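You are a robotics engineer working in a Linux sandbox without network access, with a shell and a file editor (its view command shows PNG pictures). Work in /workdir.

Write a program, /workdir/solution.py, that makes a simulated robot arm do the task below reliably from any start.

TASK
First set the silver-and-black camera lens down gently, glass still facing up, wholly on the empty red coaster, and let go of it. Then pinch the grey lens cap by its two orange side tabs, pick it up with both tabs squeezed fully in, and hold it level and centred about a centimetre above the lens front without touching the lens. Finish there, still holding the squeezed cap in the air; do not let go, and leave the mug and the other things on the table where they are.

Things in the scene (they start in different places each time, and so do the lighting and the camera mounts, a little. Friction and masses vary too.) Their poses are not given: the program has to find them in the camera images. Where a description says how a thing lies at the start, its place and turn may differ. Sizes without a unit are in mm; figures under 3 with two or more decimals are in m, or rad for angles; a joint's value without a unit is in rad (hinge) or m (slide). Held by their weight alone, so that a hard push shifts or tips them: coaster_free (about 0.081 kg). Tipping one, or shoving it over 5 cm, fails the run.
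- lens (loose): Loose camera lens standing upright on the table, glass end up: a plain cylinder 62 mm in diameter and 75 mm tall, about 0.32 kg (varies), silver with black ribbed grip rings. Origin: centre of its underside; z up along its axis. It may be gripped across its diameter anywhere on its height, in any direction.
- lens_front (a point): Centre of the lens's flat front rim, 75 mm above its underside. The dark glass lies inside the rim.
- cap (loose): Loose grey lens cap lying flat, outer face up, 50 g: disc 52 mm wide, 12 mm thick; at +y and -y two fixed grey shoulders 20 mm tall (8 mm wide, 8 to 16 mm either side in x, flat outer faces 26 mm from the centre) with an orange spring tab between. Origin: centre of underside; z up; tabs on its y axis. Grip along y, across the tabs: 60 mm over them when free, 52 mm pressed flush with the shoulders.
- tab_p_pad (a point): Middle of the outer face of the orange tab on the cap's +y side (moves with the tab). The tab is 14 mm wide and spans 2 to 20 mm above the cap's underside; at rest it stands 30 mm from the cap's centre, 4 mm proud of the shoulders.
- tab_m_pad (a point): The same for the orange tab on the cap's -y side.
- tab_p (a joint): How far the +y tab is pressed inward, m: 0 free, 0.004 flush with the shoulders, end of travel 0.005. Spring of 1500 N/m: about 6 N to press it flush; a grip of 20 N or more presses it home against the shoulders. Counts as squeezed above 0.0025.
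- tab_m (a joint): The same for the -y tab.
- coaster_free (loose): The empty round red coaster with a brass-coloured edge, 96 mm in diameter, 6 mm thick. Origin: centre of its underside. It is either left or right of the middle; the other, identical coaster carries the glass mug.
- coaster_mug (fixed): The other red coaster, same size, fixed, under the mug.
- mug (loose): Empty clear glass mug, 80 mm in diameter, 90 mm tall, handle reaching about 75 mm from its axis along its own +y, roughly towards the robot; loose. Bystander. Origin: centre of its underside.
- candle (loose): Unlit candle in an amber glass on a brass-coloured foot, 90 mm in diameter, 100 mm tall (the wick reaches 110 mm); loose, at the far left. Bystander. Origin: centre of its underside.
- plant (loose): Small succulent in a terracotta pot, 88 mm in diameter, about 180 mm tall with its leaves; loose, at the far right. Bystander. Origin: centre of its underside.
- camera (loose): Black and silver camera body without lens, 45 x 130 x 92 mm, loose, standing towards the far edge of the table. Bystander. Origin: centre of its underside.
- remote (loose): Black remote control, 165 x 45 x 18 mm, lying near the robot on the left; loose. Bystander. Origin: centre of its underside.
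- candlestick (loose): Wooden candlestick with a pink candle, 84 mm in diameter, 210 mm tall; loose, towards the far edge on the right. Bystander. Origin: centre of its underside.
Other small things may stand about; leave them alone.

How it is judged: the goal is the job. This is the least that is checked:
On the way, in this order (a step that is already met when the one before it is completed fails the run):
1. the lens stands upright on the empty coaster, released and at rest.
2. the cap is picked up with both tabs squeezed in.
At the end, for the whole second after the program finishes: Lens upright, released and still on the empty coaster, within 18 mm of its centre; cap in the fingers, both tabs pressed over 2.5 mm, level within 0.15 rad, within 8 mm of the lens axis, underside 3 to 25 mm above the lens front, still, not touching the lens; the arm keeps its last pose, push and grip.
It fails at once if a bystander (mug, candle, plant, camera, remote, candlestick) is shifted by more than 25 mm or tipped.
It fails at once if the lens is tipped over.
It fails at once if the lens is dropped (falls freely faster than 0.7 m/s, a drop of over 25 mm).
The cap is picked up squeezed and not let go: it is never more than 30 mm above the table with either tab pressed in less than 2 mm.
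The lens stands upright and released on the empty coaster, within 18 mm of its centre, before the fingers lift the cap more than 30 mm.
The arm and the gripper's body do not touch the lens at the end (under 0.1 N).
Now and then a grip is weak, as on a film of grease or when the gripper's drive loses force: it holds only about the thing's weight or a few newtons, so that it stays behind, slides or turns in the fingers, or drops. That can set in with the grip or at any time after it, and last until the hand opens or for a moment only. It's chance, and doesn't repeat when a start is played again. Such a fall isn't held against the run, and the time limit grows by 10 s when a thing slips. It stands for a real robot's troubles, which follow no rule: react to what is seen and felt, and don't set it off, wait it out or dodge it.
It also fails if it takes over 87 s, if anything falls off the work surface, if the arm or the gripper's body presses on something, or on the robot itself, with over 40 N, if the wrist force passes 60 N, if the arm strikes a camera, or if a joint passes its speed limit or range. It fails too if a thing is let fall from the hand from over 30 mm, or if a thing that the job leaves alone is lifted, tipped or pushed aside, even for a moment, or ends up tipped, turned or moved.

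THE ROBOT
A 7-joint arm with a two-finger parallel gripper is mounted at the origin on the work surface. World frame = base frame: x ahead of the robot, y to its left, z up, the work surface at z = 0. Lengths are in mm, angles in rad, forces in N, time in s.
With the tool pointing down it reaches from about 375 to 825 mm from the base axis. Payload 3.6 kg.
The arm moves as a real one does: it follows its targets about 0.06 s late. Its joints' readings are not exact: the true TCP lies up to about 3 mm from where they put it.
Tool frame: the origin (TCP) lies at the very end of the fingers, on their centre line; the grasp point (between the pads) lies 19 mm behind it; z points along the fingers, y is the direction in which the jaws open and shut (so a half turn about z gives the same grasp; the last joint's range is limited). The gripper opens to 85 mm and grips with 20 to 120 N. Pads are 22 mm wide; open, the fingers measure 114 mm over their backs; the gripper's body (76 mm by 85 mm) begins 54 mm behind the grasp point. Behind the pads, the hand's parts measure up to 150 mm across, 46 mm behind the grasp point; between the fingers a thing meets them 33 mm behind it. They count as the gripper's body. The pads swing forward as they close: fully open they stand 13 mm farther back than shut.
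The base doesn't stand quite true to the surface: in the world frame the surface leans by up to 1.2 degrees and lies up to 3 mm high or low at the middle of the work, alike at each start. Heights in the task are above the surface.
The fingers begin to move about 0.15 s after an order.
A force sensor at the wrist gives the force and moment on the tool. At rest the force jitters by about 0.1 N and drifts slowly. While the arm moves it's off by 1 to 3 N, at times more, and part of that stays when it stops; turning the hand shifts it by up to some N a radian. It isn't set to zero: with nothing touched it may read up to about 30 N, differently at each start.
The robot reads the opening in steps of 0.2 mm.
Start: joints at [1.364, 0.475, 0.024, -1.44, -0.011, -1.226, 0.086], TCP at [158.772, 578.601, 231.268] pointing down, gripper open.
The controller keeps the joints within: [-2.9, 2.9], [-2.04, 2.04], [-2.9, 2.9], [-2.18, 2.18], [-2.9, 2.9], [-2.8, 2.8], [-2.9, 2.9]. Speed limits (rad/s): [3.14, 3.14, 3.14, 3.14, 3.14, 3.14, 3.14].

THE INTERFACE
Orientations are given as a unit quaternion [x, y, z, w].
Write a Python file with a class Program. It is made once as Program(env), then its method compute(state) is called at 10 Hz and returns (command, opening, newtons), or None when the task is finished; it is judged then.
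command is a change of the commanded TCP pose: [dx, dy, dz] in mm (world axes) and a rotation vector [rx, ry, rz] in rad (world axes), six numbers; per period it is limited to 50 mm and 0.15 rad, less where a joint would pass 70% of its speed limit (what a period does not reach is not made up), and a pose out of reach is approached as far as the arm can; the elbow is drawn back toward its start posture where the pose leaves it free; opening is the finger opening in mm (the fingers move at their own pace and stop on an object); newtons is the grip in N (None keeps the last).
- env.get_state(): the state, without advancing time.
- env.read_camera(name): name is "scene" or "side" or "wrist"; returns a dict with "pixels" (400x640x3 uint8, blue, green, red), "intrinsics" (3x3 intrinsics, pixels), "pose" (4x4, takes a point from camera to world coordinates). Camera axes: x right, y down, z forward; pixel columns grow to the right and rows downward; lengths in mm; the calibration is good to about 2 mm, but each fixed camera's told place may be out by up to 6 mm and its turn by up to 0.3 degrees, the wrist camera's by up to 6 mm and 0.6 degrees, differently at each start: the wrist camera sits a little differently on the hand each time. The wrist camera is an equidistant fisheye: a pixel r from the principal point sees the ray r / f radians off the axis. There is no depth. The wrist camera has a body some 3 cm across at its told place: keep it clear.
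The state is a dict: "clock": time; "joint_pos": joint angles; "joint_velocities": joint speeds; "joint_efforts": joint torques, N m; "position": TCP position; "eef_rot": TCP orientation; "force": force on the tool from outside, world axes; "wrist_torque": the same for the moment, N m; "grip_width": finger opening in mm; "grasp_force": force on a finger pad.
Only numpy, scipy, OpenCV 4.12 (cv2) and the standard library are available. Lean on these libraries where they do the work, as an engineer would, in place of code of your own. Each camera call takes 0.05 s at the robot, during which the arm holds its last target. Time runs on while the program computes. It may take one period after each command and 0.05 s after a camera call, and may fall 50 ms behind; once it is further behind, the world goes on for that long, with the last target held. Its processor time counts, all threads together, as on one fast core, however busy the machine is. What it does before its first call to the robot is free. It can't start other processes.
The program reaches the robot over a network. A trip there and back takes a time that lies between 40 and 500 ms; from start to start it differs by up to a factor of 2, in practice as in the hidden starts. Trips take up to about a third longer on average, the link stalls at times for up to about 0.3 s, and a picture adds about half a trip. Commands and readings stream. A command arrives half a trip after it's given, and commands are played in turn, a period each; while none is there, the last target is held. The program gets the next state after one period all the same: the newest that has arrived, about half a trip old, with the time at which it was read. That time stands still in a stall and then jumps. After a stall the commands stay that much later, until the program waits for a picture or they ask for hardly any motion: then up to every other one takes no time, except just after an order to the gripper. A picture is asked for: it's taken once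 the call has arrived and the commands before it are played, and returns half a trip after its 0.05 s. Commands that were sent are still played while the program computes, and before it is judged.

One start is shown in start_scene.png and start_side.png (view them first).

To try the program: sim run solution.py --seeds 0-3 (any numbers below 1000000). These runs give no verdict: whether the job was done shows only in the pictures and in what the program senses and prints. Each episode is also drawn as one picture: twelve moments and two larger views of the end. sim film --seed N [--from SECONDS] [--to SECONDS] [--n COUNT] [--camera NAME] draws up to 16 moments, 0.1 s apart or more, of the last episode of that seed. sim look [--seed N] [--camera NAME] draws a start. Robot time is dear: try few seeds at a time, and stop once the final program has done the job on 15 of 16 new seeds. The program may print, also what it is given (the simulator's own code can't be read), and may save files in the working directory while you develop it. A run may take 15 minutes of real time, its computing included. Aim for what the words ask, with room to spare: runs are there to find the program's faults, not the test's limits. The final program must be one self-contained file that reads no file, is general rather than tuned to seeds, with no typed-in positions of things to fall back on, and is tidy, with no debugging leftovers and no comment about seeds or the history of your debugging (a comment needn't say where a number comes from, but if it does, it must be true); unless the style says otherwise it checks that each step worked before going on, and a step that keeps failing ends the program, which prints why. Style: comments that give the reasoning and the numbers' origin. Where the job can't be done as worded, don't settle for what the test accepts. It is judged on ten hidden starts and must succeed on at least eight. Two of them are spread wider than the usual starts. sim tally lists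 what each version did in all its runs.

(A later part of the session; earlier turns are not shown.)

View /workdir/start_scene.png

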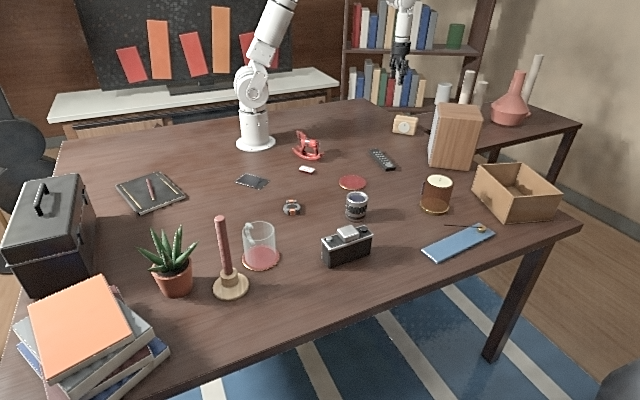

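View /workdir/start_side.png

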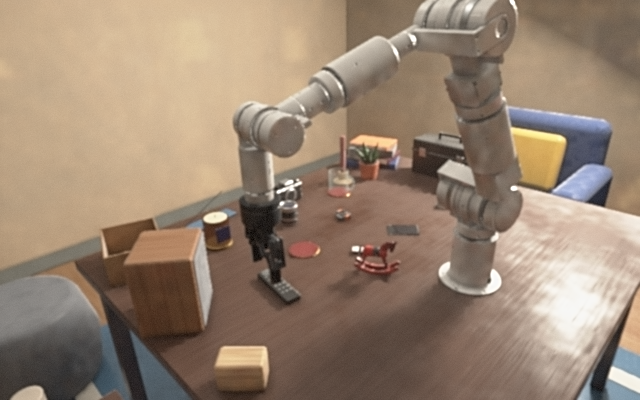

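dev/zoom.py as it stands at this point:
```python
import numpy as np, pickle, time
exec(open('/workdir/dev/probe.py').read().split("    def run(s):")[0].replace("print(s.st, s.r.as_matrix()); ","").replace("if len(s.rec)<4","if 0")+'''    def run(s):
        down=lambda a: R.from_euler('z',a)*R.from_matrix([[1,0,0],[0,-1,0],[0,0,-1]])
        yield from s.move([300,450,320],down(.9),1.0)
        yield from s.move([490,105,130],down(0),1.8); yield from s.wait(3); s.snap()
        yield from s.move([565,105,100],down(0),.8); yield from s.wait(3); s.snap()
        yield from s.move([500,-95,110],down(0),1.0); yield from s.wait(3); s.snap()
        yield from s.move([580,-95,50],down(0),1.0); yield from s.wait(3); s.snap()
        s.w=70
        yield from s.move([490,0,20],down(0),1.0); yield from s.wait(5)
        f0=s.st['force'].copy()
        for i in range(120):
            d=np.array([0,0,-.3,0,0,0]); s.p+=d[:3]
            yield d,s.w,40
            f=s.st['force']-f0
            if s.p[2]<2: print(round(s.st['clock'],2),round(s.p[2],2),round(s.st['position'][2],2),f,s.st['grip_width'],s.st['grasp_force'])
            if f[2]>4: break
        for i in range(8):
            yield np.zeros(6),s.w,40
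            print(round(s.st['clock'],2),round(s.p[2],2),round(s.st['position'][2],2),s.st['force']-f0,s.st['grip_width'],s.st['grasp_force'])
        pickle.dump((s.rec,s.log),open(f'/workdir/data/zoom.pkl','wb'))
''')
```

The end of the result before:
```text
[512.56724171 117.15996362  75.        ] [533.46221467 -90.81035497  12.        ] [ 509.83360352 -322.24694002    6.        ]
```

```bash
cd /workdir; sed -i 's/\[490,105,130\]/[432,117,130]/; s/\[565,105,100\]/[512,117,100]/; s/\[500,-95,110\]/[452,-91,110]/; s/\[580,-95,50\]/[533,-91,50]/; s/\[490,0,20\]/[530,0,12]/' dev/zoom.py; sim run dev/zoom.py --seeds 0-0; python3 -c "
import cv2,numpy as np,pickle
I=[r[1]['pixels'] for r in pickle.load(open('data/zoom.pkl','rb'))[0]]
o=[cv2.resize(i[y-90:y+90,230:410],None,fx=4,fy=4,interpolation=cv2.INTER_CUBIC) for i,y in zip(I,(100,230,100,210))]
cv2.imwrite('m.png',np.vstack([np.hstack(o[:2]),np.hstack(o[2:])]))"
```

View /workdir/m.png

```text
seed 0: ran (20.4 s)
  peaks (forces smoothed over 0.04 s; joint_speed as a share of its limit): {'wrist_N': 12.07, 'joint_speed': 0.2}
  printed:
    wrist 3.025 3.3417 [432.232 117.912 130.89 ] [432. 117. 130.] [ 0.628  0.391 -0.326 -1.922  0.156 -0.855  0.222] [ 4.544  3.126 -8.752]
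    wrist 4.4417 4.7583 [513.475 118.263 100.899] [512. 117. 100.] [ 0.465  0.533 -0.209 -1.761  0.133 -0.861  0.197] [ 4.314  3.047 -8.768]
    wrist 6.05 6.3667 [452.757 -88.424 111.684] [452. -91. 110.] [ 0.078  0.412 -0.218 -1.931  0.114 -0.808 -0.205] [ 4.273  3.051 -8.814]
    wrist 7.6667 8.0 [534.16  -90.275  51.112] [533. -91.  50.] [ 0.006  0.608 -0.123 -1.776  0.096 -0.761 -0.165] [ 4.548  3.473 -8.673]
    12.88 1.8 4.28 [-0.072  0.228  0.075] 70.08 0.0
    12.98 1.5 3.96 [ 0.009 -0.064  0.212] 70.08 0.0
    13.09 1.2 3.63 [0.108 0.136 0.013] 70.08 0.0
    13.18 0.9 3.36 [0.048 0.132 0.06 ] 70.08 0.0
    13.29 0.6 3.03 [-0.015  0.003 -0.047] 70.08 0.0
    13.38 0.3 2.76 [ 0.109 -0.031 -0.132] 70.08 0.0
    13.47 -0.0 2.48 [-0.274 -0.106  0.053] 70.08 0.0
    13.6 -0.3 2.11 [-0.223 -0.075 -0.042] 70.08 0.0
    13.7 -0.6 1.81 [ 0.042 -0.068 -0.011] 70.08 0.0
    13.78 -0.9 1.55 [-0.043  0.064  0.177] 70.08 0.0
    13.88 -1.2 1.26 [-0.047 -0.183 -0.193] 70.08 0.0
    14.0 -1.5 0.91 [-0.053  0.14   0.224] 70.08 0.0
    14.1 -1.8 0.61 [-0.271  0.154  0.428] 70.08 0.0
    14.16 -2.1 0.43 [-0.013  0.101  0.112] 70.08 0.0
    14.3 -2.4 0.01 [-0.001  0.174  0.126] 70.08 0.0
    14.38 -2.7 -0.24 [-0.125 -0.188 -0.093] 70.08 0.0
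    14.49 -3.0 -0.57 [-0.03   0.041  0.045] 70.08 0.0
    14.6 -3.3 -0.89 [-0.061  0.203  0.191] 70.08 0.0
    14.7 -3.6 -1.2 [ 0.008 -0.189  0.117] 70.08 0.0
    14.8 -3.9 -1.49 [-0.16  -0.162  0.02 ] 70.08 0.0
    14.88 -4.2 -1.74 [-0.267 -0.239 -0.193] 70.08 0.0
    14.98 -4.5 -2.04 [-0.223  0.004 -0.093] 70.08 0.0
    15.1 -4.8 -2.39 [0.057 0.187 0.188] 70.08 0.0
    15.18 -5.1 -2.64 [-0.209  0.126  0.054] 70.08 0.0
    15.3 -5.4 -2.99 [-0.059 -0.147 -0.046] 70.08 0.0
    15.4 -5.7 -3.29 [-0.113 -0.161  0.104] 70.08 0.0
    15.48 -6.0 -3.54 [-0.347 -0.045  0.156] 70.08 0.0
    15.6 -6.3 -3.89 [-0.048 -0.559  0.179] 70.08 0.0
    15.69 -6.6 -4.17 [-0.078 -0.258 -0.175] 70.08 0.0
    15.79 -6.9 -4.47 [ 0.308  0.024 -0.121] 70.08 0.0
    15.88 -7.2 -4.74 [ 0.194 -0.125 -0.133] 70.08 0.0
    16.0 -7.5 -5.09 [ 0.08  -0.     0.125] 70.08 0.0
    16.1 -7.8 -5.39 [0.311 0.062 0.182] 70.08 0.0
    16.2 -8.1 -5.69 [-0.013 -0.149 -0.205] 70.08 0.0
    16.28 -8.4 -5.94 [-0.204  0.001 -0.161] 70.08 0.0
    16.38 -8.7 -6.22 [-0.317 -0.288 -0.13 ] 70.08 0.0
    16.49 -9.0 -6.57 [-0.024 -0.083  0.045] 70.08 0.0
    16.6 -9.3 -6.89 [-0.071 -0.133  0.167] 70.08 0.0
    16.66 -9.6 -7.07 [-0.059  0.023  0.099] 70.08 0.0
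    16.8 -9.9 -7.49 [0.089 0.083 0.161] 70.08 0.0
    16.88 -10.2 -7.74 [ 0.233 -0.06   0.037] 70.08 0.0
    16.98 -10.5 -8.04 [0.237 0.062 0.22 ] 70.08 0.0
    17.1 -10.8 -8.4 [0.195 0.158 0.195] 70.08 0.0
    17.19 -11.1 -8.67 [ 0.034 -0.135  0.134] 70.08 0.0
    17.3 -11.4 -8.99 [-0.271 -0.183 -0.021] 70.08 0.0
    17.4 -11.7 -9.29 [-0.297 -0.16   0.081] 70.08 0.0
    17.5 -12.0 -9.59 [-0.185 -0.192 -0.022] 70.08 0.0
    17.6 -12.3 -9.89 [-0.106 -0.283 -0.376] 70.08 0.0
    17.7 -12.6 -10.19 [-0.207 -0.162 -0.161] 70.08 0.0
    17.8 -12.9 -10.49 [-0.095  0.117  0.015] 70.08 0.0
    17.9 -13.2 -10.79 [-0.155  0.127 -0.039] 70.08 0.015730047944089165
    18.0 -13.5 -10.91 [-0.309  0.317  3.315] 70.08 1.6280246945098042
    18.1 -13.8 -10.96 [-0.34   0.245  6.243] 70.08 3.165857365820557
    18.18 -13.8 -10.99 [-0.236  0.58   8.287] 70.08 4.208247545175254
    18.3 -13.8 -11.03 [-0.177  0.654 11.519] 70.08 5.72838366497308
    18.38 -13.8 -11.04 [-0.603  0.932 12.094] 70.08 6.012519299983978
    18.5 -13.8 -11.04 [-0.552  0.582 12.084] 70.08 6.009555249474943
    18.59 -13.8 -11.04 [-0.535  0.806 12.21 ] 70.08 6.011839164420962
    18.69 -13.8 -11.04 [-0.564  0.708 11.97 ] 70.08 6.010307762771845
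    18.79 -13.8 -11.04 [-0.373  0.632 11.972] 70.08 6.011549108661711
    18.9 -13.8 -11.04 [-0.499  0.741 11.874] 70.08 6.013645059429109
seed 0 drawn, picture: /workdir/pics/film_8_0.png
1 run
```

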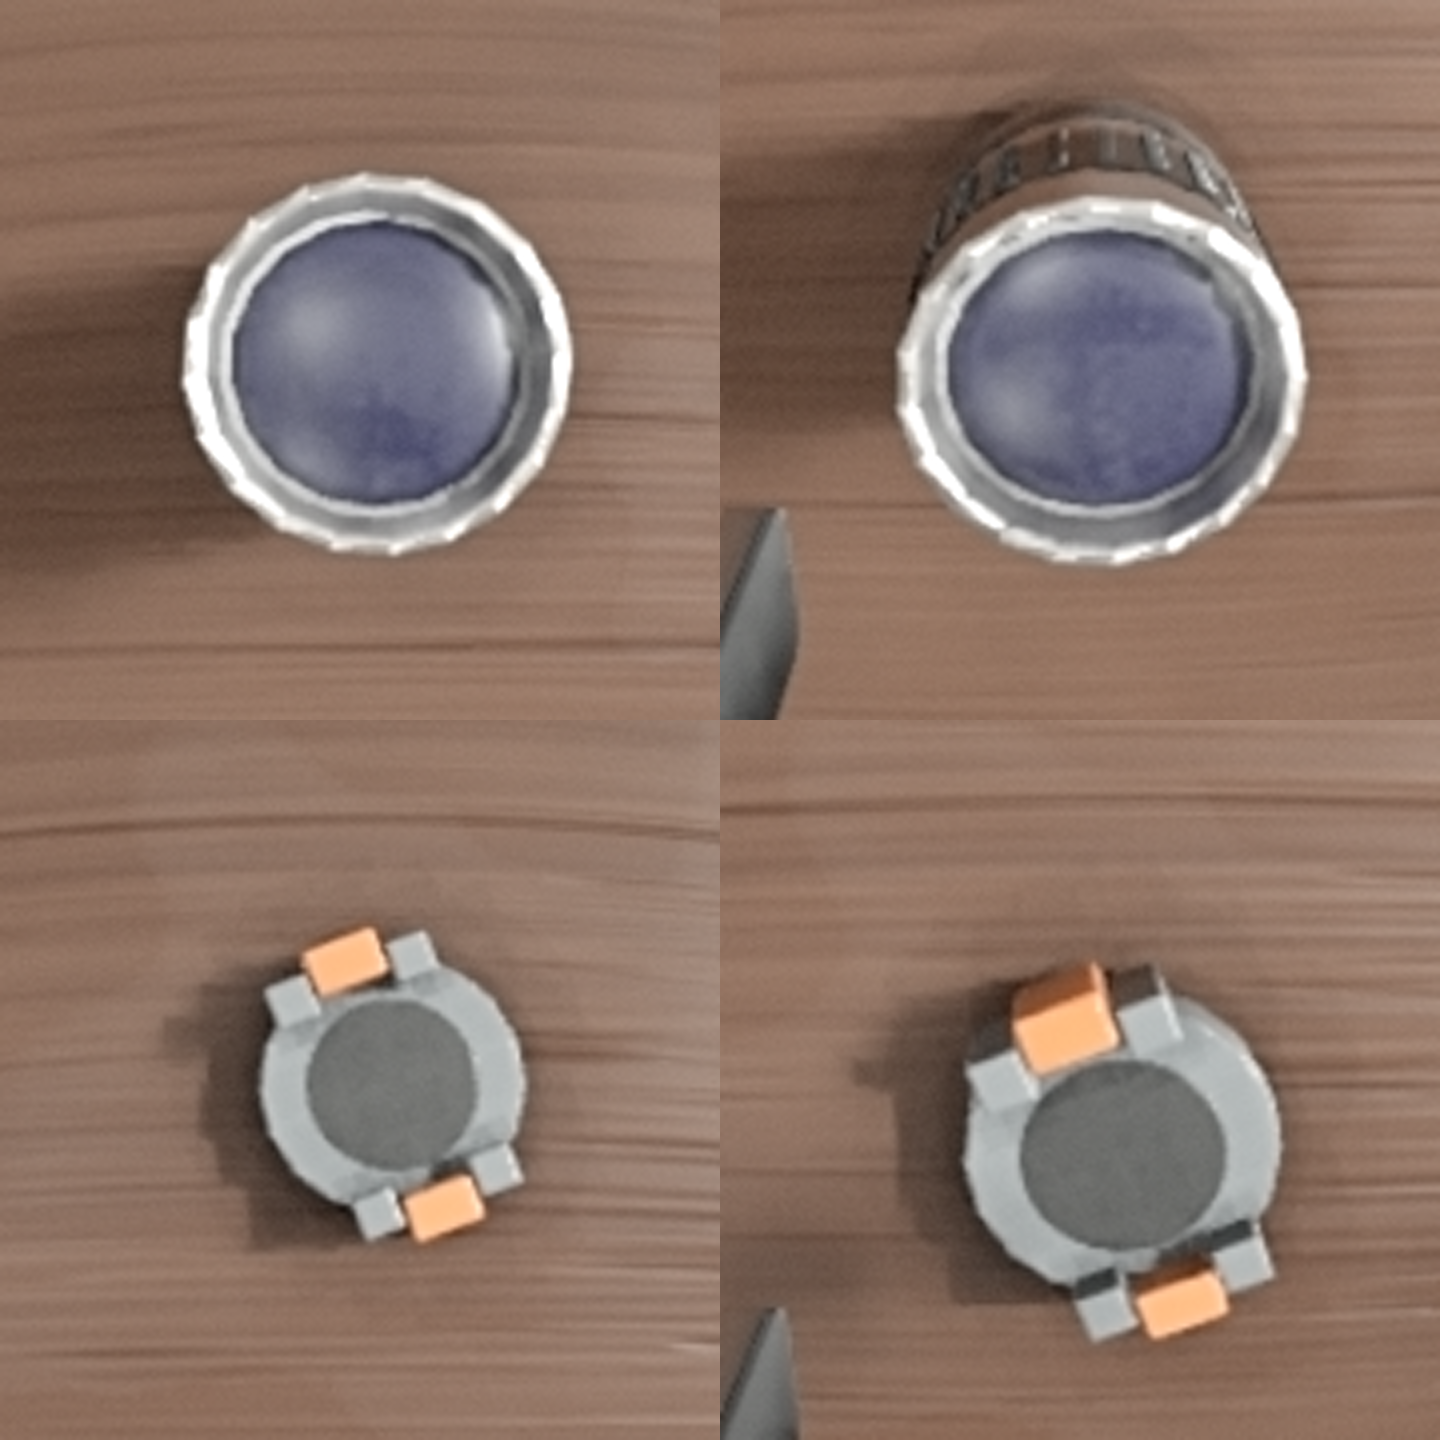

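```bash
cd /workdir; cat > dev/vision.py <<'E'
from dataclasses import dataclass
from typing import Callable

import cv2
import numpy as np
from scipy import ndimage
from scipy.optimize import least_squares
from scipy.spatial.transform import Rotation

cv2.setNumThreads(1)  # all threads' time is charged, so more of them gain nothing

# ---- Sizes from the task description (mm) ----
LENS_RADIUS, LENS_HEIGHT = 31.0, 75.0
COASTER_RADIUS, COASTER_HEIGHT = 48.0, 6.0
MUG_RADIUS, MUG_HEIGHT, MUG_HANDLE = 40.0, 90.0, 75.0
CAP_SQUEEZED, CAP_HEIGHT = 52.0, 20.0

# The part of the table that is searched: the arm's reach ahead of it, on a 2 mm grid.
AREA_CENTRE, AREA_HALF, AREA_STEP = np.array([600.0, 0.0]), (260.0, 520.0), 2.0
FINGER_ROW = 250  # the fingers show below this row of the wrist picture


# ======================================== Seeing ========================================

class View:
    """A wrist picture. Everything is measured on copies rectified onto level planes,
    where the round things on the table are true circles of known size."""

    def __init__(self, shot, mount_error):
        self.pixels, self.K, self.told = shot["pixels"], shot["intrinsics"], shot["pose"]
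        self.correct(mount_error)

    def correct(self, mount_error):
        """Applies the mount's error: a shift and a rotation vector in the camera's axes."""
        self.origin = self.told[:3, 3] + self.told[:3, :3] @ mount_error[:3]
        self.axes = self.told[:3, :3] @ Rotation.from_rotvec(mount_error[3:]).as_matrix()

    def rectify(self, centre, half, step):
        """Returns the picture on the level plane through centre, the pixels' world xy, and
        the mask of pixels that are in the picture and cannot show a finger."""
        nx, ny = np.round(np.broadcast_to(half, 2) / step).astype(int)
        grid = np.moveaxis(np.mgrid[-nx:nx + 1, -ny:ny + 1, 0:1][..., 0], 0, -1) * step
        p = ((grid + (centre - self.origin)) @ self.axes).astype(np.float32)
        off_axis = np.hypot(p[..., 0], p[..., 1]) + 1e-6
        scale = np.arctan2(off_axis, p[..., 2]) / off_axis  # equidistant fisheye
        u = np.float32(self.K[0, 2] + self.K[0, 0] * scale * p[..., 0])
        v = np.float32(self.K[1, 2] + self.K[1, 1] * scale * p[..., 1])
        image = cv2.remap(self.pixels, u, v, cv2.INTER_LINEAR, borderMode=cv2.BORDER_REPLICATE)
        seen = (u >= 0) & (u < self.pixels.shape[1]) & (v >= 0) & (v < FINGER_ROW)
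        return image.astype(np.float32), grid[..., :2] + centre[:2], seen

    def ray_to(self, point):
        """Unit ray in the camera's axes: it stays valid when the mount is corrected."""
        ray = (point - self.origin) @ self.axes
        return ray / np.linalg.norm(ray)

    def point_on(self, ray, height):
        direction = self.axes @ ray
        return self.origin + direction * (height - self.origin[2]) / direction[2]


def shares(image):
    """Blue, green and red as shares of their sum, which shadows hardly change."""
    return np.moveaxis(image / (image.sum(-1, keepdims=True) + 10.0), -1, 0)


def ramp(value, low, high):
    return np.clip((value - low) / (high - low), 0.0, 1.0)


def redness(image):
    """High on the coasters' crimson; low on brown wood, terracotta and orange."""
    b, g, r = shares(image)
    return np.minimum(r - g, r - 3 * g + 2 * b)


def blueness(image):
    b, _, r = shares(image)
    return ramp(b - r, 0.0, 0.06)


def orangeness(image):
    b, g, r = shares(image)
    return ramp(r - b, 0.17, 0.24) * ramp(g - b, 0.03, 0.06) * ramp(image[..., 2], 120, 170)


def greyness(image):
    b, _, r = shares(image)
    return ramp(np.abs(r - b), 0.07, 0.03)


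def ring_mean(feature, inner, outer):
    """Mean of a search-grid map over a ring about each cell (a disc if inner is 0)."""
    n = int(outer / AREA_STEP)
    distance = np.hypot(*np.mgrid[-n:n + 1, -n:n + 1]) * AREA_STEP
    kernel = np.float32((distance >= inner) & (distance <= outer))
    return cv2.filter2D(feature, -1, kernel / kernel.sum())


@dataclass(frozen=True)
class Mark:
    """A level circle by which a thing is found."""
    radius: float
    height: float      # above the thing's underside
    likeness: Callable  # search-grid picture -> 0..1, peaking at the circle's centre
    edge: Callable     # picture -> a map, in grey levels, that rises outward across the circle


# Radii, the glass's recess and the colour limits were read off wrist pictures.
GLASS = Mark(23.5, 71.0,
             lambda im: ring_mean(blueness(im), 0, 20) - ring_mean(blueness(im), 30, 42),
             lambda im: 2.0 * im[..., 2] - 1.2 * im[..., 0])
CAP_DISC = Mark(17.0, 12.0,
                lambda im: ring_mean(greyness(im), 0, 20)
                * ramp(ring_mean(orangeness(im), 20, 32), 0.0, 0.1),
                lambda im: im[..., 1])
COASTER_TOP = Mark(46.5, COASTER_HEIGHT,
                   lambda im: ring_mean(ramp(redness(im), 0.04, 0.10), 0, 44)
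                   - ring_mean(ramp(redness(im), 0.04, 0.10), 52, 64),
                   lambda im: -400.0 * redness(im))


@dataclass
class Circle:
    centre: np.ndarray   # on the plane that was searched
    radius: float
    support: float       # share of the outline on which an edge was found
    outline: np.ndarray  # those edge points


def fit_circle(view, mark, guess, reach, scales=(1.0,), min_support=0.55):
    """Finds the mark's outline within reach of guess, or returns None.

    Edge directions vote for the centre; then the edge is located along 72 spokes and a
    circle is fitted with a loss that ignores glints and hidden parts."""
    step = 0.5
    image, xy, _ = view.rectify(guess, mark.radius * max(scales) + reach + 5, step)
    level = cv2.GaussianBlur(mark.edge(image), (0, 0), 1.0)
    gx, gy = np.gradient(level, step)
    strength = np.hypot(gx, gy) + 4.0  # weak gradients (noise, wood grain) get a weak vote
    near = np.linalg.norm(xy - guess[:2], axis=-1) <= reach
    best = (-np.inf,)
    for radius in mark.radius * np.asarray(scales):
        n = int((radius + 2) / step)
        dx, dy = np.mgrid[-n:n + 1, -n:n + 1] * step
        distance = np.hypot(dx, dy) + 1e-6
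        ring = np.abs(distance - radius) < 1.0
        votes = sum(cv2.filter2D(g / strength, -1, np.float32(ring * d / distance / ring.sum()))
                    for g, d in ((gx, dx), (gy, dy)))
        peak = np.unravel_index(np.argmax(np.where(near, votes, -1)), votes.shape)
        if votes[peak] > best[0]:
            best = (votes[peak], np.r_[xy[peak], radius])
    circle = best[1]

    angles = np.linspace(0, 2 * np.pi, 72, endpoint=False)
    spokes = np.c_[np.cos(angles), np.sin(angles)]
    for window in (2.5, 2.0):
        radii = circle[2] + np.arange(-window, window + 0.01, 0.125)
        cells = (circle[:2] + spokes[:, None] * radii[:, None] - xy[0, 0]) / step
        at = np.moveaxis(cells, -1, 0)
        slope = (ndimage.map_coordinates(gx, at, order=1) * spokes[:, :1]
                 + ndimage.map_coordinates(gy, at, order=1) * spokes[:, 1:])
        peak = slope.argmax(1)
        found = (slope.max(1) > 3.0) & (peak > 0) & (peak < len(radii) - 1)
        if found.mean() < min_support:
            return None
        points = (circle[:2] + spokes * radii[peak, None])[found]
        fit = least_squares(lambda c: np.linalg.norm(points - c[:2], axis=1) - c[2], circle,
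                            loss="cauchy", f_scale=0.4)
        circle = fit.x
    inliers = np.abs(fit.fun) < 1.0
    support = inliers.sum() / len(angles)
    if support < min_support or not min(scales) - 0.1 < circle[2] / mark.radius < max(scales) + 0.1:
        return None
    return Circle(np.r_[circle[:2], guess[2]], circle[2], support, points[inliers])


def search(views, mark, height):
    """Searches the table for a mark at a height. Returns the candidates, best first, each
    a list of (view, circle)."""
    maps, seen = [], []
    for view in views:
        image, xy, mask = view.rectify(np.r_[AREA_CENTRE, height], AREA_HALF, AREA_STEP)
        maps.append(mark.likeness(image) * mask)
        seen.append(mask)
    # Before calibration the views disagree by up to a centimetre, so peaks are widened.
    total = sum(cv2.dilate(m, np.ones((7, 7))) for m in maps) / np.sqrt(np.maximum(sum(seen), 1))
    candidates = []
    while total.max() > 0.15 and len(candidates) < 4:
        distance = np.linalg.norm(xy - xy.reshape(-1, 2)[total.argmax()], axis=-1)
        total[distance < mark.radius + 40] = 0
        sightings = []
        for view, likeness in zip(views, maps):
            local = np.where(distance < 25, likeness, 0)
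            if local.max() > 0.15:
                circle = fit_circle(view, mark, np.r_[xy.reshape(-1, 2)[local.argmax()], height], 10)
                if circle:
                    sightings.append((view, circle))
        candidates.append(sightings)
    return sorted(filter(None, candidates), key=lambda s: -sum(c.support for _, c in s))


def tab_direction(view, centre):
    """Heading of the line through the cap's two tabs, or None unless both are seen.
    centre is that of the cap's disc mark."""
    tops = centre + [0, 0, CAP_HEIGHT - CAP_DISC.height]
    image, xy, _ = view.rectify(tops, 38, 0.5)
    offset = (xy - centre[:2]) @ [1, 1j]
    # The tabs' tops are brighter than their sides, which an oblique view also shows.
    weight = orangeness(image) * (np.abs(np.abs(offset) - 25) < 10) * image[..., 1] ** 4
    axis = np.exp(0.5j * np.angle(np.sum(weight * offset ** 2)))
    tabs = []
    for side in (axis, -axis):
        tab = weight * (np.abs(offset - 25 * side) < 11)
        if np.count_nonzero(tab) < 160:  # 40 mm2, a third of a tab's top
            return None
        tabs.append(np.average(offset, weights=tab))
    return np.angle(tabs[0] - tabs[1])


def mug_evidence(sightings):
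    """How much a coaster looks as if the glass mug stood on it.

    A bare coaster is evenly red; the mug's foot, wall and rim draw edges across it."""
    values = []
    for view, circle in sightings:
        image, xy, _ = view.rectify(circle.centre, COASTER_RADIUS, 1.0)
        inside = np.linalg.norm(xy - circle.centre[:2], axis=-1) < COASTER_RADIUS - 6
        green = cv2.GaussianBlur(np.log(image[..., 1] + 10), (0, 0), 1.2)
        values.append(100 * np.percentile(np.hypot(*np.gradient(green))[inside], 90))
    return float(np.mean(values))
E
cat > dev/t1.py <<'E'
import sys,time,pickle,glob;sys.path.insert(0,'dev')
from vision import *
np.set_printoptions(precision=1,suppress=True,linewidth=170)
for s in (1,10,12,18,22,5):
    V=[View(r[1],np.zeros(6)) for r in pickle.load(open(f'data/s{s}.pkl','rb'))[0]]
    print('seed',s)
    for n,m in (('lens',GLASS),('cap',CAP_DISC),('coaster',COASTER_TOP)):
        t=time.process_time();C=search(V,m,m.height-3);t=time.process_time()-t
        for c in C: print(' ',n,round(t,2),[(k.centre[:2].round(1).tolist(),round(float(k.radius),1),round(float(k.support),2)) for v,k in c], np.array([mug_evidence([x]) for x in c]) if n=='coaster' else [(lambda a:a and round(float(np.degrees(a)),1))(tab_direction(v,k.centre)) for v,k in c] if n=='cap' else '')
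Z=[View(r[1],np.zeros(6)) for r in pickle.load(open(f'data/zoom.pkl','rb'))[0]]
RIM=Mark(31,75,None,lambda im:-im[...,0])
for v in Z[:2]:
  for m in GLASS,RIM:
    c=fit_circle(v,m,np.array([512,117,m.height-3.]),10,min_support=.3);print(c.centre,c.radius,c.support)
for v in Z[2:]:
    c=fit_circle(v,CAP_DISC,np.array([533,-91,9.]),10);print(c.centre,c.radius,c.support,np.degrees(tab_direction(v,c.centre)))
E
python3 dev/t1.py
```

```text
seed 1
  lens 0.15 [([568.1, 45.9], 23.7, 0.81), ([566.8, 45.9], 23.7, 0.79), ([566.0, 46.4], 24.2, 0.76)] 
  coaster 0.24 [([584.5, 218.4], 46.4, 0.86), ([583.3, 220.0], 46.2, 0.81), ([581.8, 223.9], 46.1, 0.76)] [0.3 0.4 0.7]
  coaster 0.24 [([585.1, -258.1], 45.4, 0.56)] [3.]
seed 10
  lens 0.16 [([681.8, -25.4], 23.0, 1.0), ([680.6, -27.5], 23.6, 0.89), ([680.1, -28.4], 23.6, 0.99)] 
  coaster 0.21 [([624.8, -242.1], 45.7, 0.9)] [0.6]
seed 12
  lens 0.14 [([680.2, -6.0], 24.1, 0.85), ([680.4, -4.7], 23.9, 0.96), ([680.8, -2.4], 24.5, 0.89)] 
  cap 0.12 [([595.4, 76.0], 16.8, 0.9), ([595.8, 80.1], 17.2, 0.99)] [-58.6, None]
  coaster 0.26 [([571.2, 273.7], 46.6, 0.79), ([570.9, 277.6], 47.2, 0.61), ([570.3, 283.8], 47.1, 0.56)] [0.4 0.4 0.5]
  coaster 0.26 [([586.4, -246.8], 46.1, 0.61), ([586.4, -245.5], 46.1, 0.74)] [2.4 4. ]
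seed 18
  lens 0.14 [([547.8, -36.9], 23.5, 1.0), ([548.5, -35.0], 24.0, 0.78), ([549.3, -33.6], 23.9, 0.88)] 
  cap 0.11 [([575.1, 122.2], 17.0, 0.81), ([575.6, 126.8], 16.9, 0.94)] [-65.6, -66.0]
  coaster 0.21 [([629.4, 206.5], 46.7, 0.86), ([629.8, 209.8], 46.7, 0.75), ([630.4, 214.3], 46.5, 0.71)] [0.4 0.4 0.6]
  coaster 0.21 [([463.4, -275.7], 46.8, 0.57)] [2.7]
seed 22
  lens 0.15 [([630.8, -115.2], 22.7, 0.62), ([629.6, -115.9], 23.5, 0.85), ([628.5, -117.3], 23.5, 0.86)] 
  cap 0.1 [([486.7, 89.1], 16.6, 0.82)] [64.7]
  coaster 0.24 [([483.0, -240.0], 45.3, 0.56), ([482.0, -241.3], 45.7, 0.57), ([481.9, -242.1], 45.5, 0.65)] [2.3 4.  6.4]
  coaster 0.24 [([505.9, 371.8], 46.4, 0.65), ([503.3, 374.5], 48.0, 0.67)] [0.5 0.7]
seed 5
  lens 0.15 [([552.1, 173.1], 23.5, 0.85), ([552.3, 171.6], 23.3, 0.92), ([553.4, 171.1], 22.6, 0.81)] 
  cap 0.11 [([444.3, 127.3], 16.6, 0.97), ([444.3, 127.8], 15.9, 0.92)] [-46.6, -47.5]
  coaster 0.28 [([405.4, 285.7], 47.0, 0.64), ([406.3, 285.8], 47.6, 0.64), ([406.9, 286.7], 47.6, 0.6)] [0.5 0.6 0.7]
  coaster 0.28 [([639.6, -233.7], 46.8, 0.56)] [2.8]
[513.7 119.5  68. ] 23.882149296766386 0.9583333333333334
[513.6 119.4  72. ] 31.182762312768592 1.0
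[514.1 119.2  68. ] 23.87079975224978 0.9861111111111112
[513.1 118.6  72. ] 31.1147091256531 0.9861111111111112
[533.7 -92.    9. ] 16.894315928470938 0.9583333333333334 21.3496847862687
[533.5 -93.    9. ] 17.00741583780458 1.0 21.56570095719853
```

```bash
cd /workdir; cat > dev/t2.py <<'E'
import sys,time,pickle,glob;sys.path.insert(0,'dev')
from vision import *
np.set_printoptions(precision=3,suppress=True,linewidth=170)
rows=[]
for s,p in ((1,(574,-115)),(10,(560,35)),(12,(595,78)),(18,(575,124)),(22,(486,88)),(5,(444,127))):
    V=[View(r[1],np.zeros(6)) for r in pickle.load(open(f'data/s{s}.pkl','rb'))[0]]
    o=[]
    for v in V:
        im,xy,m=v.rectify(np.r_[p,9],50,.5)
        big,XY,_=v.rectify(np.r_[p,9],100,2)
        b,g,r=shares(big);print(s,CAP_DISC.likeness(big).max(),'table r-b',np.median(r-b),'g-b',np.median(g-b),'min',np.percentile(r-b,2),'max',np.percentile(r-b,99.7))
        o+=[im,np.dstack([greyness(im),orangeness(im),orangeness(im)])*255]
    rows.append(np.hstack(o))
cv2.imwrite('m.png',np.vstack(rows))
E
python3 dev/t2.py
```

View /workdir/m.png

```text
1 0.11529517 table r-b 0.08986175 g-b 0.029680341 min 0.01001668 max 0.1833557
1 0.01716123 table r-b 0.07746479 g-b 0.025188893 min 0.008152157 max 0.16631815
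1 0.07419707 table r-b 0.08443272 g-b 0.027472526 min 0.003992021 max 0.17241392
10 0.14704473 table r-b 0.094623655 g-b 0.032537967 min 0.009287924 max 0.1955341
10 0.038769484 table r-b 0.11302212 g-b 0.037688464 min 0.008670509 max 0.17103076
10 0.05540193 table r-b 0.120602995 g-b 0.03999999 min 0.008680552 max 0.18685326
12 0.06262207 table r-b 0.08395061 g-b 0.03073284 min -0.003676474 max 0.19179149
12 0.1817372 table r-b 0.09705883 g-b 0.035616428 min -0.05849582 max 0.18572223
12 0.35788205 table r-b 0.09536785 g-b 0.035087705 min -0.06432748 max 0.21622387
18 0.05783292 table r-b 0.10804021 g-b 0.03482589 min 0.0029673576 max 0.20265481
18 0.3530535 table r-b 0.11965811 g-b 0.03999999 min 0.0032679737 max 0.2118932
18 0.5335633 table r-b 0.125 g-b 0.04199475 min 0.0023584962 max 0.23182608
22 0.14028394 table r-b 0.10597828 g-b 0.037249297 min 0.0 max 0.19333646
22 0.1396534 table r-b 0.11221945 g-b 0.03943661 min -0.0020408332 max 0.18456374
22 0.23638566 table r-b 0.11764705 g-b 0.041095883 min 0.0 max 0.19843684
5 0.010024237 table r-b 0.09885058 g-b 0.036951482 min -0.042056084 max 0.19791704
5 0.4231486 table r-b 0.1282799 g-b 0.047353745 min -0.05706522 max 0.21943787
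5 0.5766612 table r-b 0.14285713 g-b 0.052941173 min 0.001855284 max 0.24221964
[ WARN:0@0.489] global loadsave.cpp:1063 imwrite_ Unsupported depth image for selected encoder is fallbacked to CV_8U.
```

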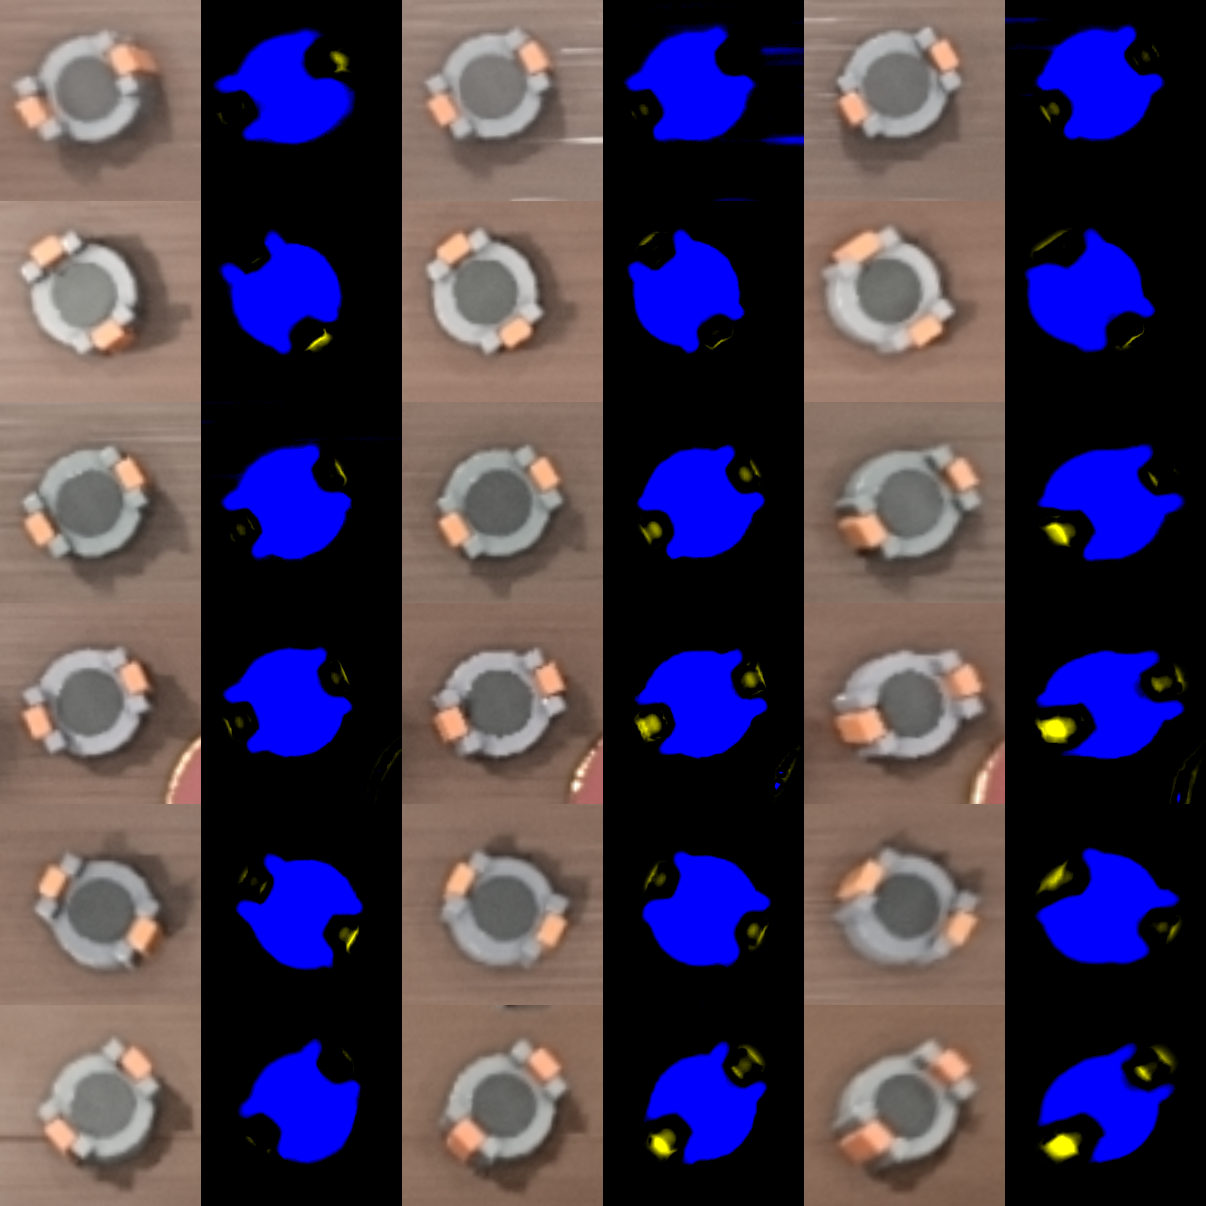

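```bash
cd /workdir; python3 - <<'E'
s=open('dev/vision.py').read()
s=s.replace('''    b, g, r = shares(image)
    return ramp(r - b, 0.17, 0.24) * ramp(g - b, 0.03, 0.06) * ramp(image[..., 2], 120, 170)
''','''    """High where the picture is much warmer than the wood in it, yet not crimson."""
    b, g, r = np.moveaxis(image, -1, 0)
    return ramp(r - b - np.percentile(r - b, 70), 15, 35) * ramp(g - b, 10, 20)
''')
s=s.replace("    likeness: Callable  #","    blur: float        # how far a good edge point may lie from the circle\n    likeness: Callable  #")
s=s.replace("Mark(23.5, 71.0,","Mark(23.7, 72.0, 1.0,").replace("Mark(17.0, 12.0,","Mark(17.0, 12.0, 1.0,").replace("Mark(46.5, COASTER_HEIGHT,","Mark(46.5, COASTER_HEIGHT, 2.0,")
s=s.replace("(0, 0), 1.0)\n    gx","(0, 0), mark.blur)\n    gx").replace("for window in (2.5, 2.0):","for window in (2.5 * mark.blur, 2.0 * mark.blur):").replace("f_scale=0.4)","f_scale=0.4 * mark.blur)").replace("np.abs(fit.fun) < 1.0","np.abs(fit.fun) < mark.blur").replace("reach + 5, step","reach + 6, step").replace("slope.max(1) > 3.0","slope.max(1) > 3.0 / mark.blur")
s+='''

def bare_table(image, seen):
    """True where a rectified picture shows wood, be it shaded or under mild glare."""
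    b, g, r = shares(image)
    warmth, hue = r - b, (g - b) / np.maximum(r - b, 1e-3)
    usual_warmth, usual_hue = np.median(warmth[seen]), np.median(hue[seen])
    return (seen & (warmth > 0.3 * usual_warmth) & (warmth < usual_warmth + 0.06)
            & (np.abs(hue - usual_hue) < 0.17))

def hull(views,h):
    free=False
    for v in views:
        image,xy,seen=v.rectify(np.r_[AREA_CENTRE,h],AREA_HALF,AREA_STEP)
        free=free|bare_table(image,seen)
    return ~ndimage.binary_opening(~free,iterations=2)
'''
open('dev/vision.py','w').write(s)
E
sed -i 's/Mark(31,75,None/Mark(31,75,1,None/' dev/t1.py; python3 dev/t1.py; cat > dev/t3.py <<'E'
import sys,time,pickle,glob;sys.path.insert(0,'dev')
from vision import *
rows=[]
for s in (1,10,12,18,22,5):
    V=[View(r[1],np.zeros(6)) for r in pickle.load(open(f'data/s{s}.pkl','rb'))[0]]
    im,xy,seen=V[1].rectify(np.r_[AREA_CENTRE,0],AREA_HALF,AREA_STEP)
    rows.append(np.hstack([im,im*~bare_table(im,seen)[...,None],np.dstack([hull(V,h) for h in (50,100,150)])*255])[::-1])
cv2.imwrite('m.png',np.uint8(np.vstack(rows)))
E
python3 dev/t3.py
```

View /workdir/m.png

```text
seed 1
  lens 0.14 [([568.3, 46.4], 23.6, 0.82), ([567.0, 45.8], 23.6, 0.79), ([566.2, 45.8], 24.1, 0.75)] 
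  cap 0.14 [([568.3, -120.9], 16.6, 0.92), ([567.1, -120.1], 16.6, 0.85), ([566.4, -118.8], 16.6, 0.86)] [-60.7, -60.3, -60.2]
  coaster 0.24 [([584.5, 218.6], 46.5, 0.9), ([584.2, 222.8], 48.5, 0.86), ([582.3, 223.6], 46.3, 0.65)] [0.3 0.5 0.7]
  coaster 0.24 [([589.7, -259.0], 46.9, 0.68), ([585.2, -258.6], 45.8, 0.76), ([585.5, -259.0], 46.7, 0.81)] [1.9 2.9 3.9]
seed 10
  lens 0.16 [([681.6, -24.8], 22.9, 1.0), ([680.4, -27.3], 23.5, 0.89), ([680.0, -28.8], 23.6, 0.97)] 
  cap 0.17 [([556.9, 27.0], 16.6, 0.88), ([555.5, 26.5], 16.4, 0.96), ([554.9, 27.3], 16.5, 0.88)] [35.7, 36.2, 37.3]
  coaster 0.26 [([576.7, 328.7], 44.8, 0.71), ([574.8, 331.5], 45.9, 0.76), ([574.1, 334.6], 46.0, 0.79)] [6.2 3.7 4. ]
  coaster 0.26 [([625.6, -241.5], 47.7, 0.93), ([624.9, -242.1], 45.8, 0.96)] [0.9 0.6]
seed 12
  lens 0.18 [([680.2, -5.5], 24.0, 0.85), ([680.3, -4.6], 23.9, 0.96), ([680.7, -2.9], 24.4, 0.93)] 
  cap 0.13 [([595.6, 72.6], 16.8, 0.82), ([595.4, 76.0], 16.8, 0.9), ([595.8, 80.2], 17.2, 0.99)] [-58.4, -58.5, -59.0]
  coaster 0.24 [([571.0, 273.9], 46.8, 0.89), ([571.4, 280.2], 49.2, 0.97), ([572.6, 285.7], 49.4, 0.62)] [0.4 0.4 0.6]
  coaster 0.24 [([588.8, -246.5], 47.4, 0.78), ([586.2, -246.8], 46.1, 0.74), ([586.3, -245.3], 46.1, 0.86)] [1.7 2.4 4. ]
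seed 18
  lens 0.15 [([548.0, -36.2], 23.4, 1.0), ([548.6, -34.9], 23.9, 0.78), ([549.5, -34.0], 23.9, 0.9)] 
  cap 0.13 [([574.4, 118.7], 16.8, 0.97), ([575.1, 122.2], 17.0, 0.81), ([575.6, 126.8], 16.9, 0.94)] [-65.4, -65.7, -65.4]
  coaster 0.22 [([629.4, 206.6], 46.9, 0.93), ([630.7, 212.6], 49.1, 0.88), ([631.4, 217.4], 49.2, 0.69)] [0.4 0.5 0.6]
  coaster 0.22 [([463.8, -276.2], 46.6, 0.81)] [2.6]
seed 22
  lens 0.16 [([630.6, -114.3], 22.6, 0.58), ([629.6, -115.6], 23.4, 0.83), ([628.5, -117.5], 23.4, 0.86)] 
  cap 0.12 [([489.6, 88.9], 16.6, 0.94), ([487.9, 89.1], 16.5, 0.9), ([486.7, 89.1], 16.6, 0.83)] [60.2, 61.0, 62.1]
  coaster 0.24 [([505.4, 373.2], 47.5, 0.96), ([503.4, 374.6], 48.0, 0.93), ([501.7, 376.9], 48.6, 0.88)] [0.5 0.7 0.8]
  coaster 0.24 [([482.7, -239.5], 45.2, 0.71), ([481.7, -241.6], 46.2, 0.78), ([481.4, -241.8], 45.8, 0.75)] [2.2 4.  6.4]
seed 5
  lens 0.16 [([552.3, 173.2], 23.5, 0.83), ([552.4, 171.2], 23.2, 0.9), ([553.6, 170.2], 22.5, 0.79)] 
  cap 0.14 [([444.0, 128.2], 16.5, 0.86), ([444.3, 127.3], 16.6, 0.97), ([444.3, 127.8], 15.9, 0.92)] [-47.0, -46.9, -46.9]
  coaster 0.24 [([404.9, 285.3], 46.9, 0.76), ([405.7, 286.0], 48.0, 0.99), ([405.9, 286.6], 48.8, 0.86)] [0.5 0.5 0.7]
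  coaster 0.24 [([640.0, -233.5], 46.7, 0.71), ([639.5, -235.8], 47.6, 0.81), ([639.8, -235.3], 47.2, 0.71)] [1.4 2.8 5.1]
[513.7 119.6  69. ] 23.738488746828367 0.9583333333333334
[513.6 119.4  72. ] 31.182762312768592 1.0
[514.6 119.2  69. ] 23.76207810959768 0.9861111111111112
[513.1 118.6  72. ] 31.1147091256531 0.9861111111111112
[533.7 -92.    9. ] 16.894315928470938 0.9583333333333334 21.614700807966837
[533.5 -93.    9. ] 17.00741583780458 1.0 21.691778233202708
```

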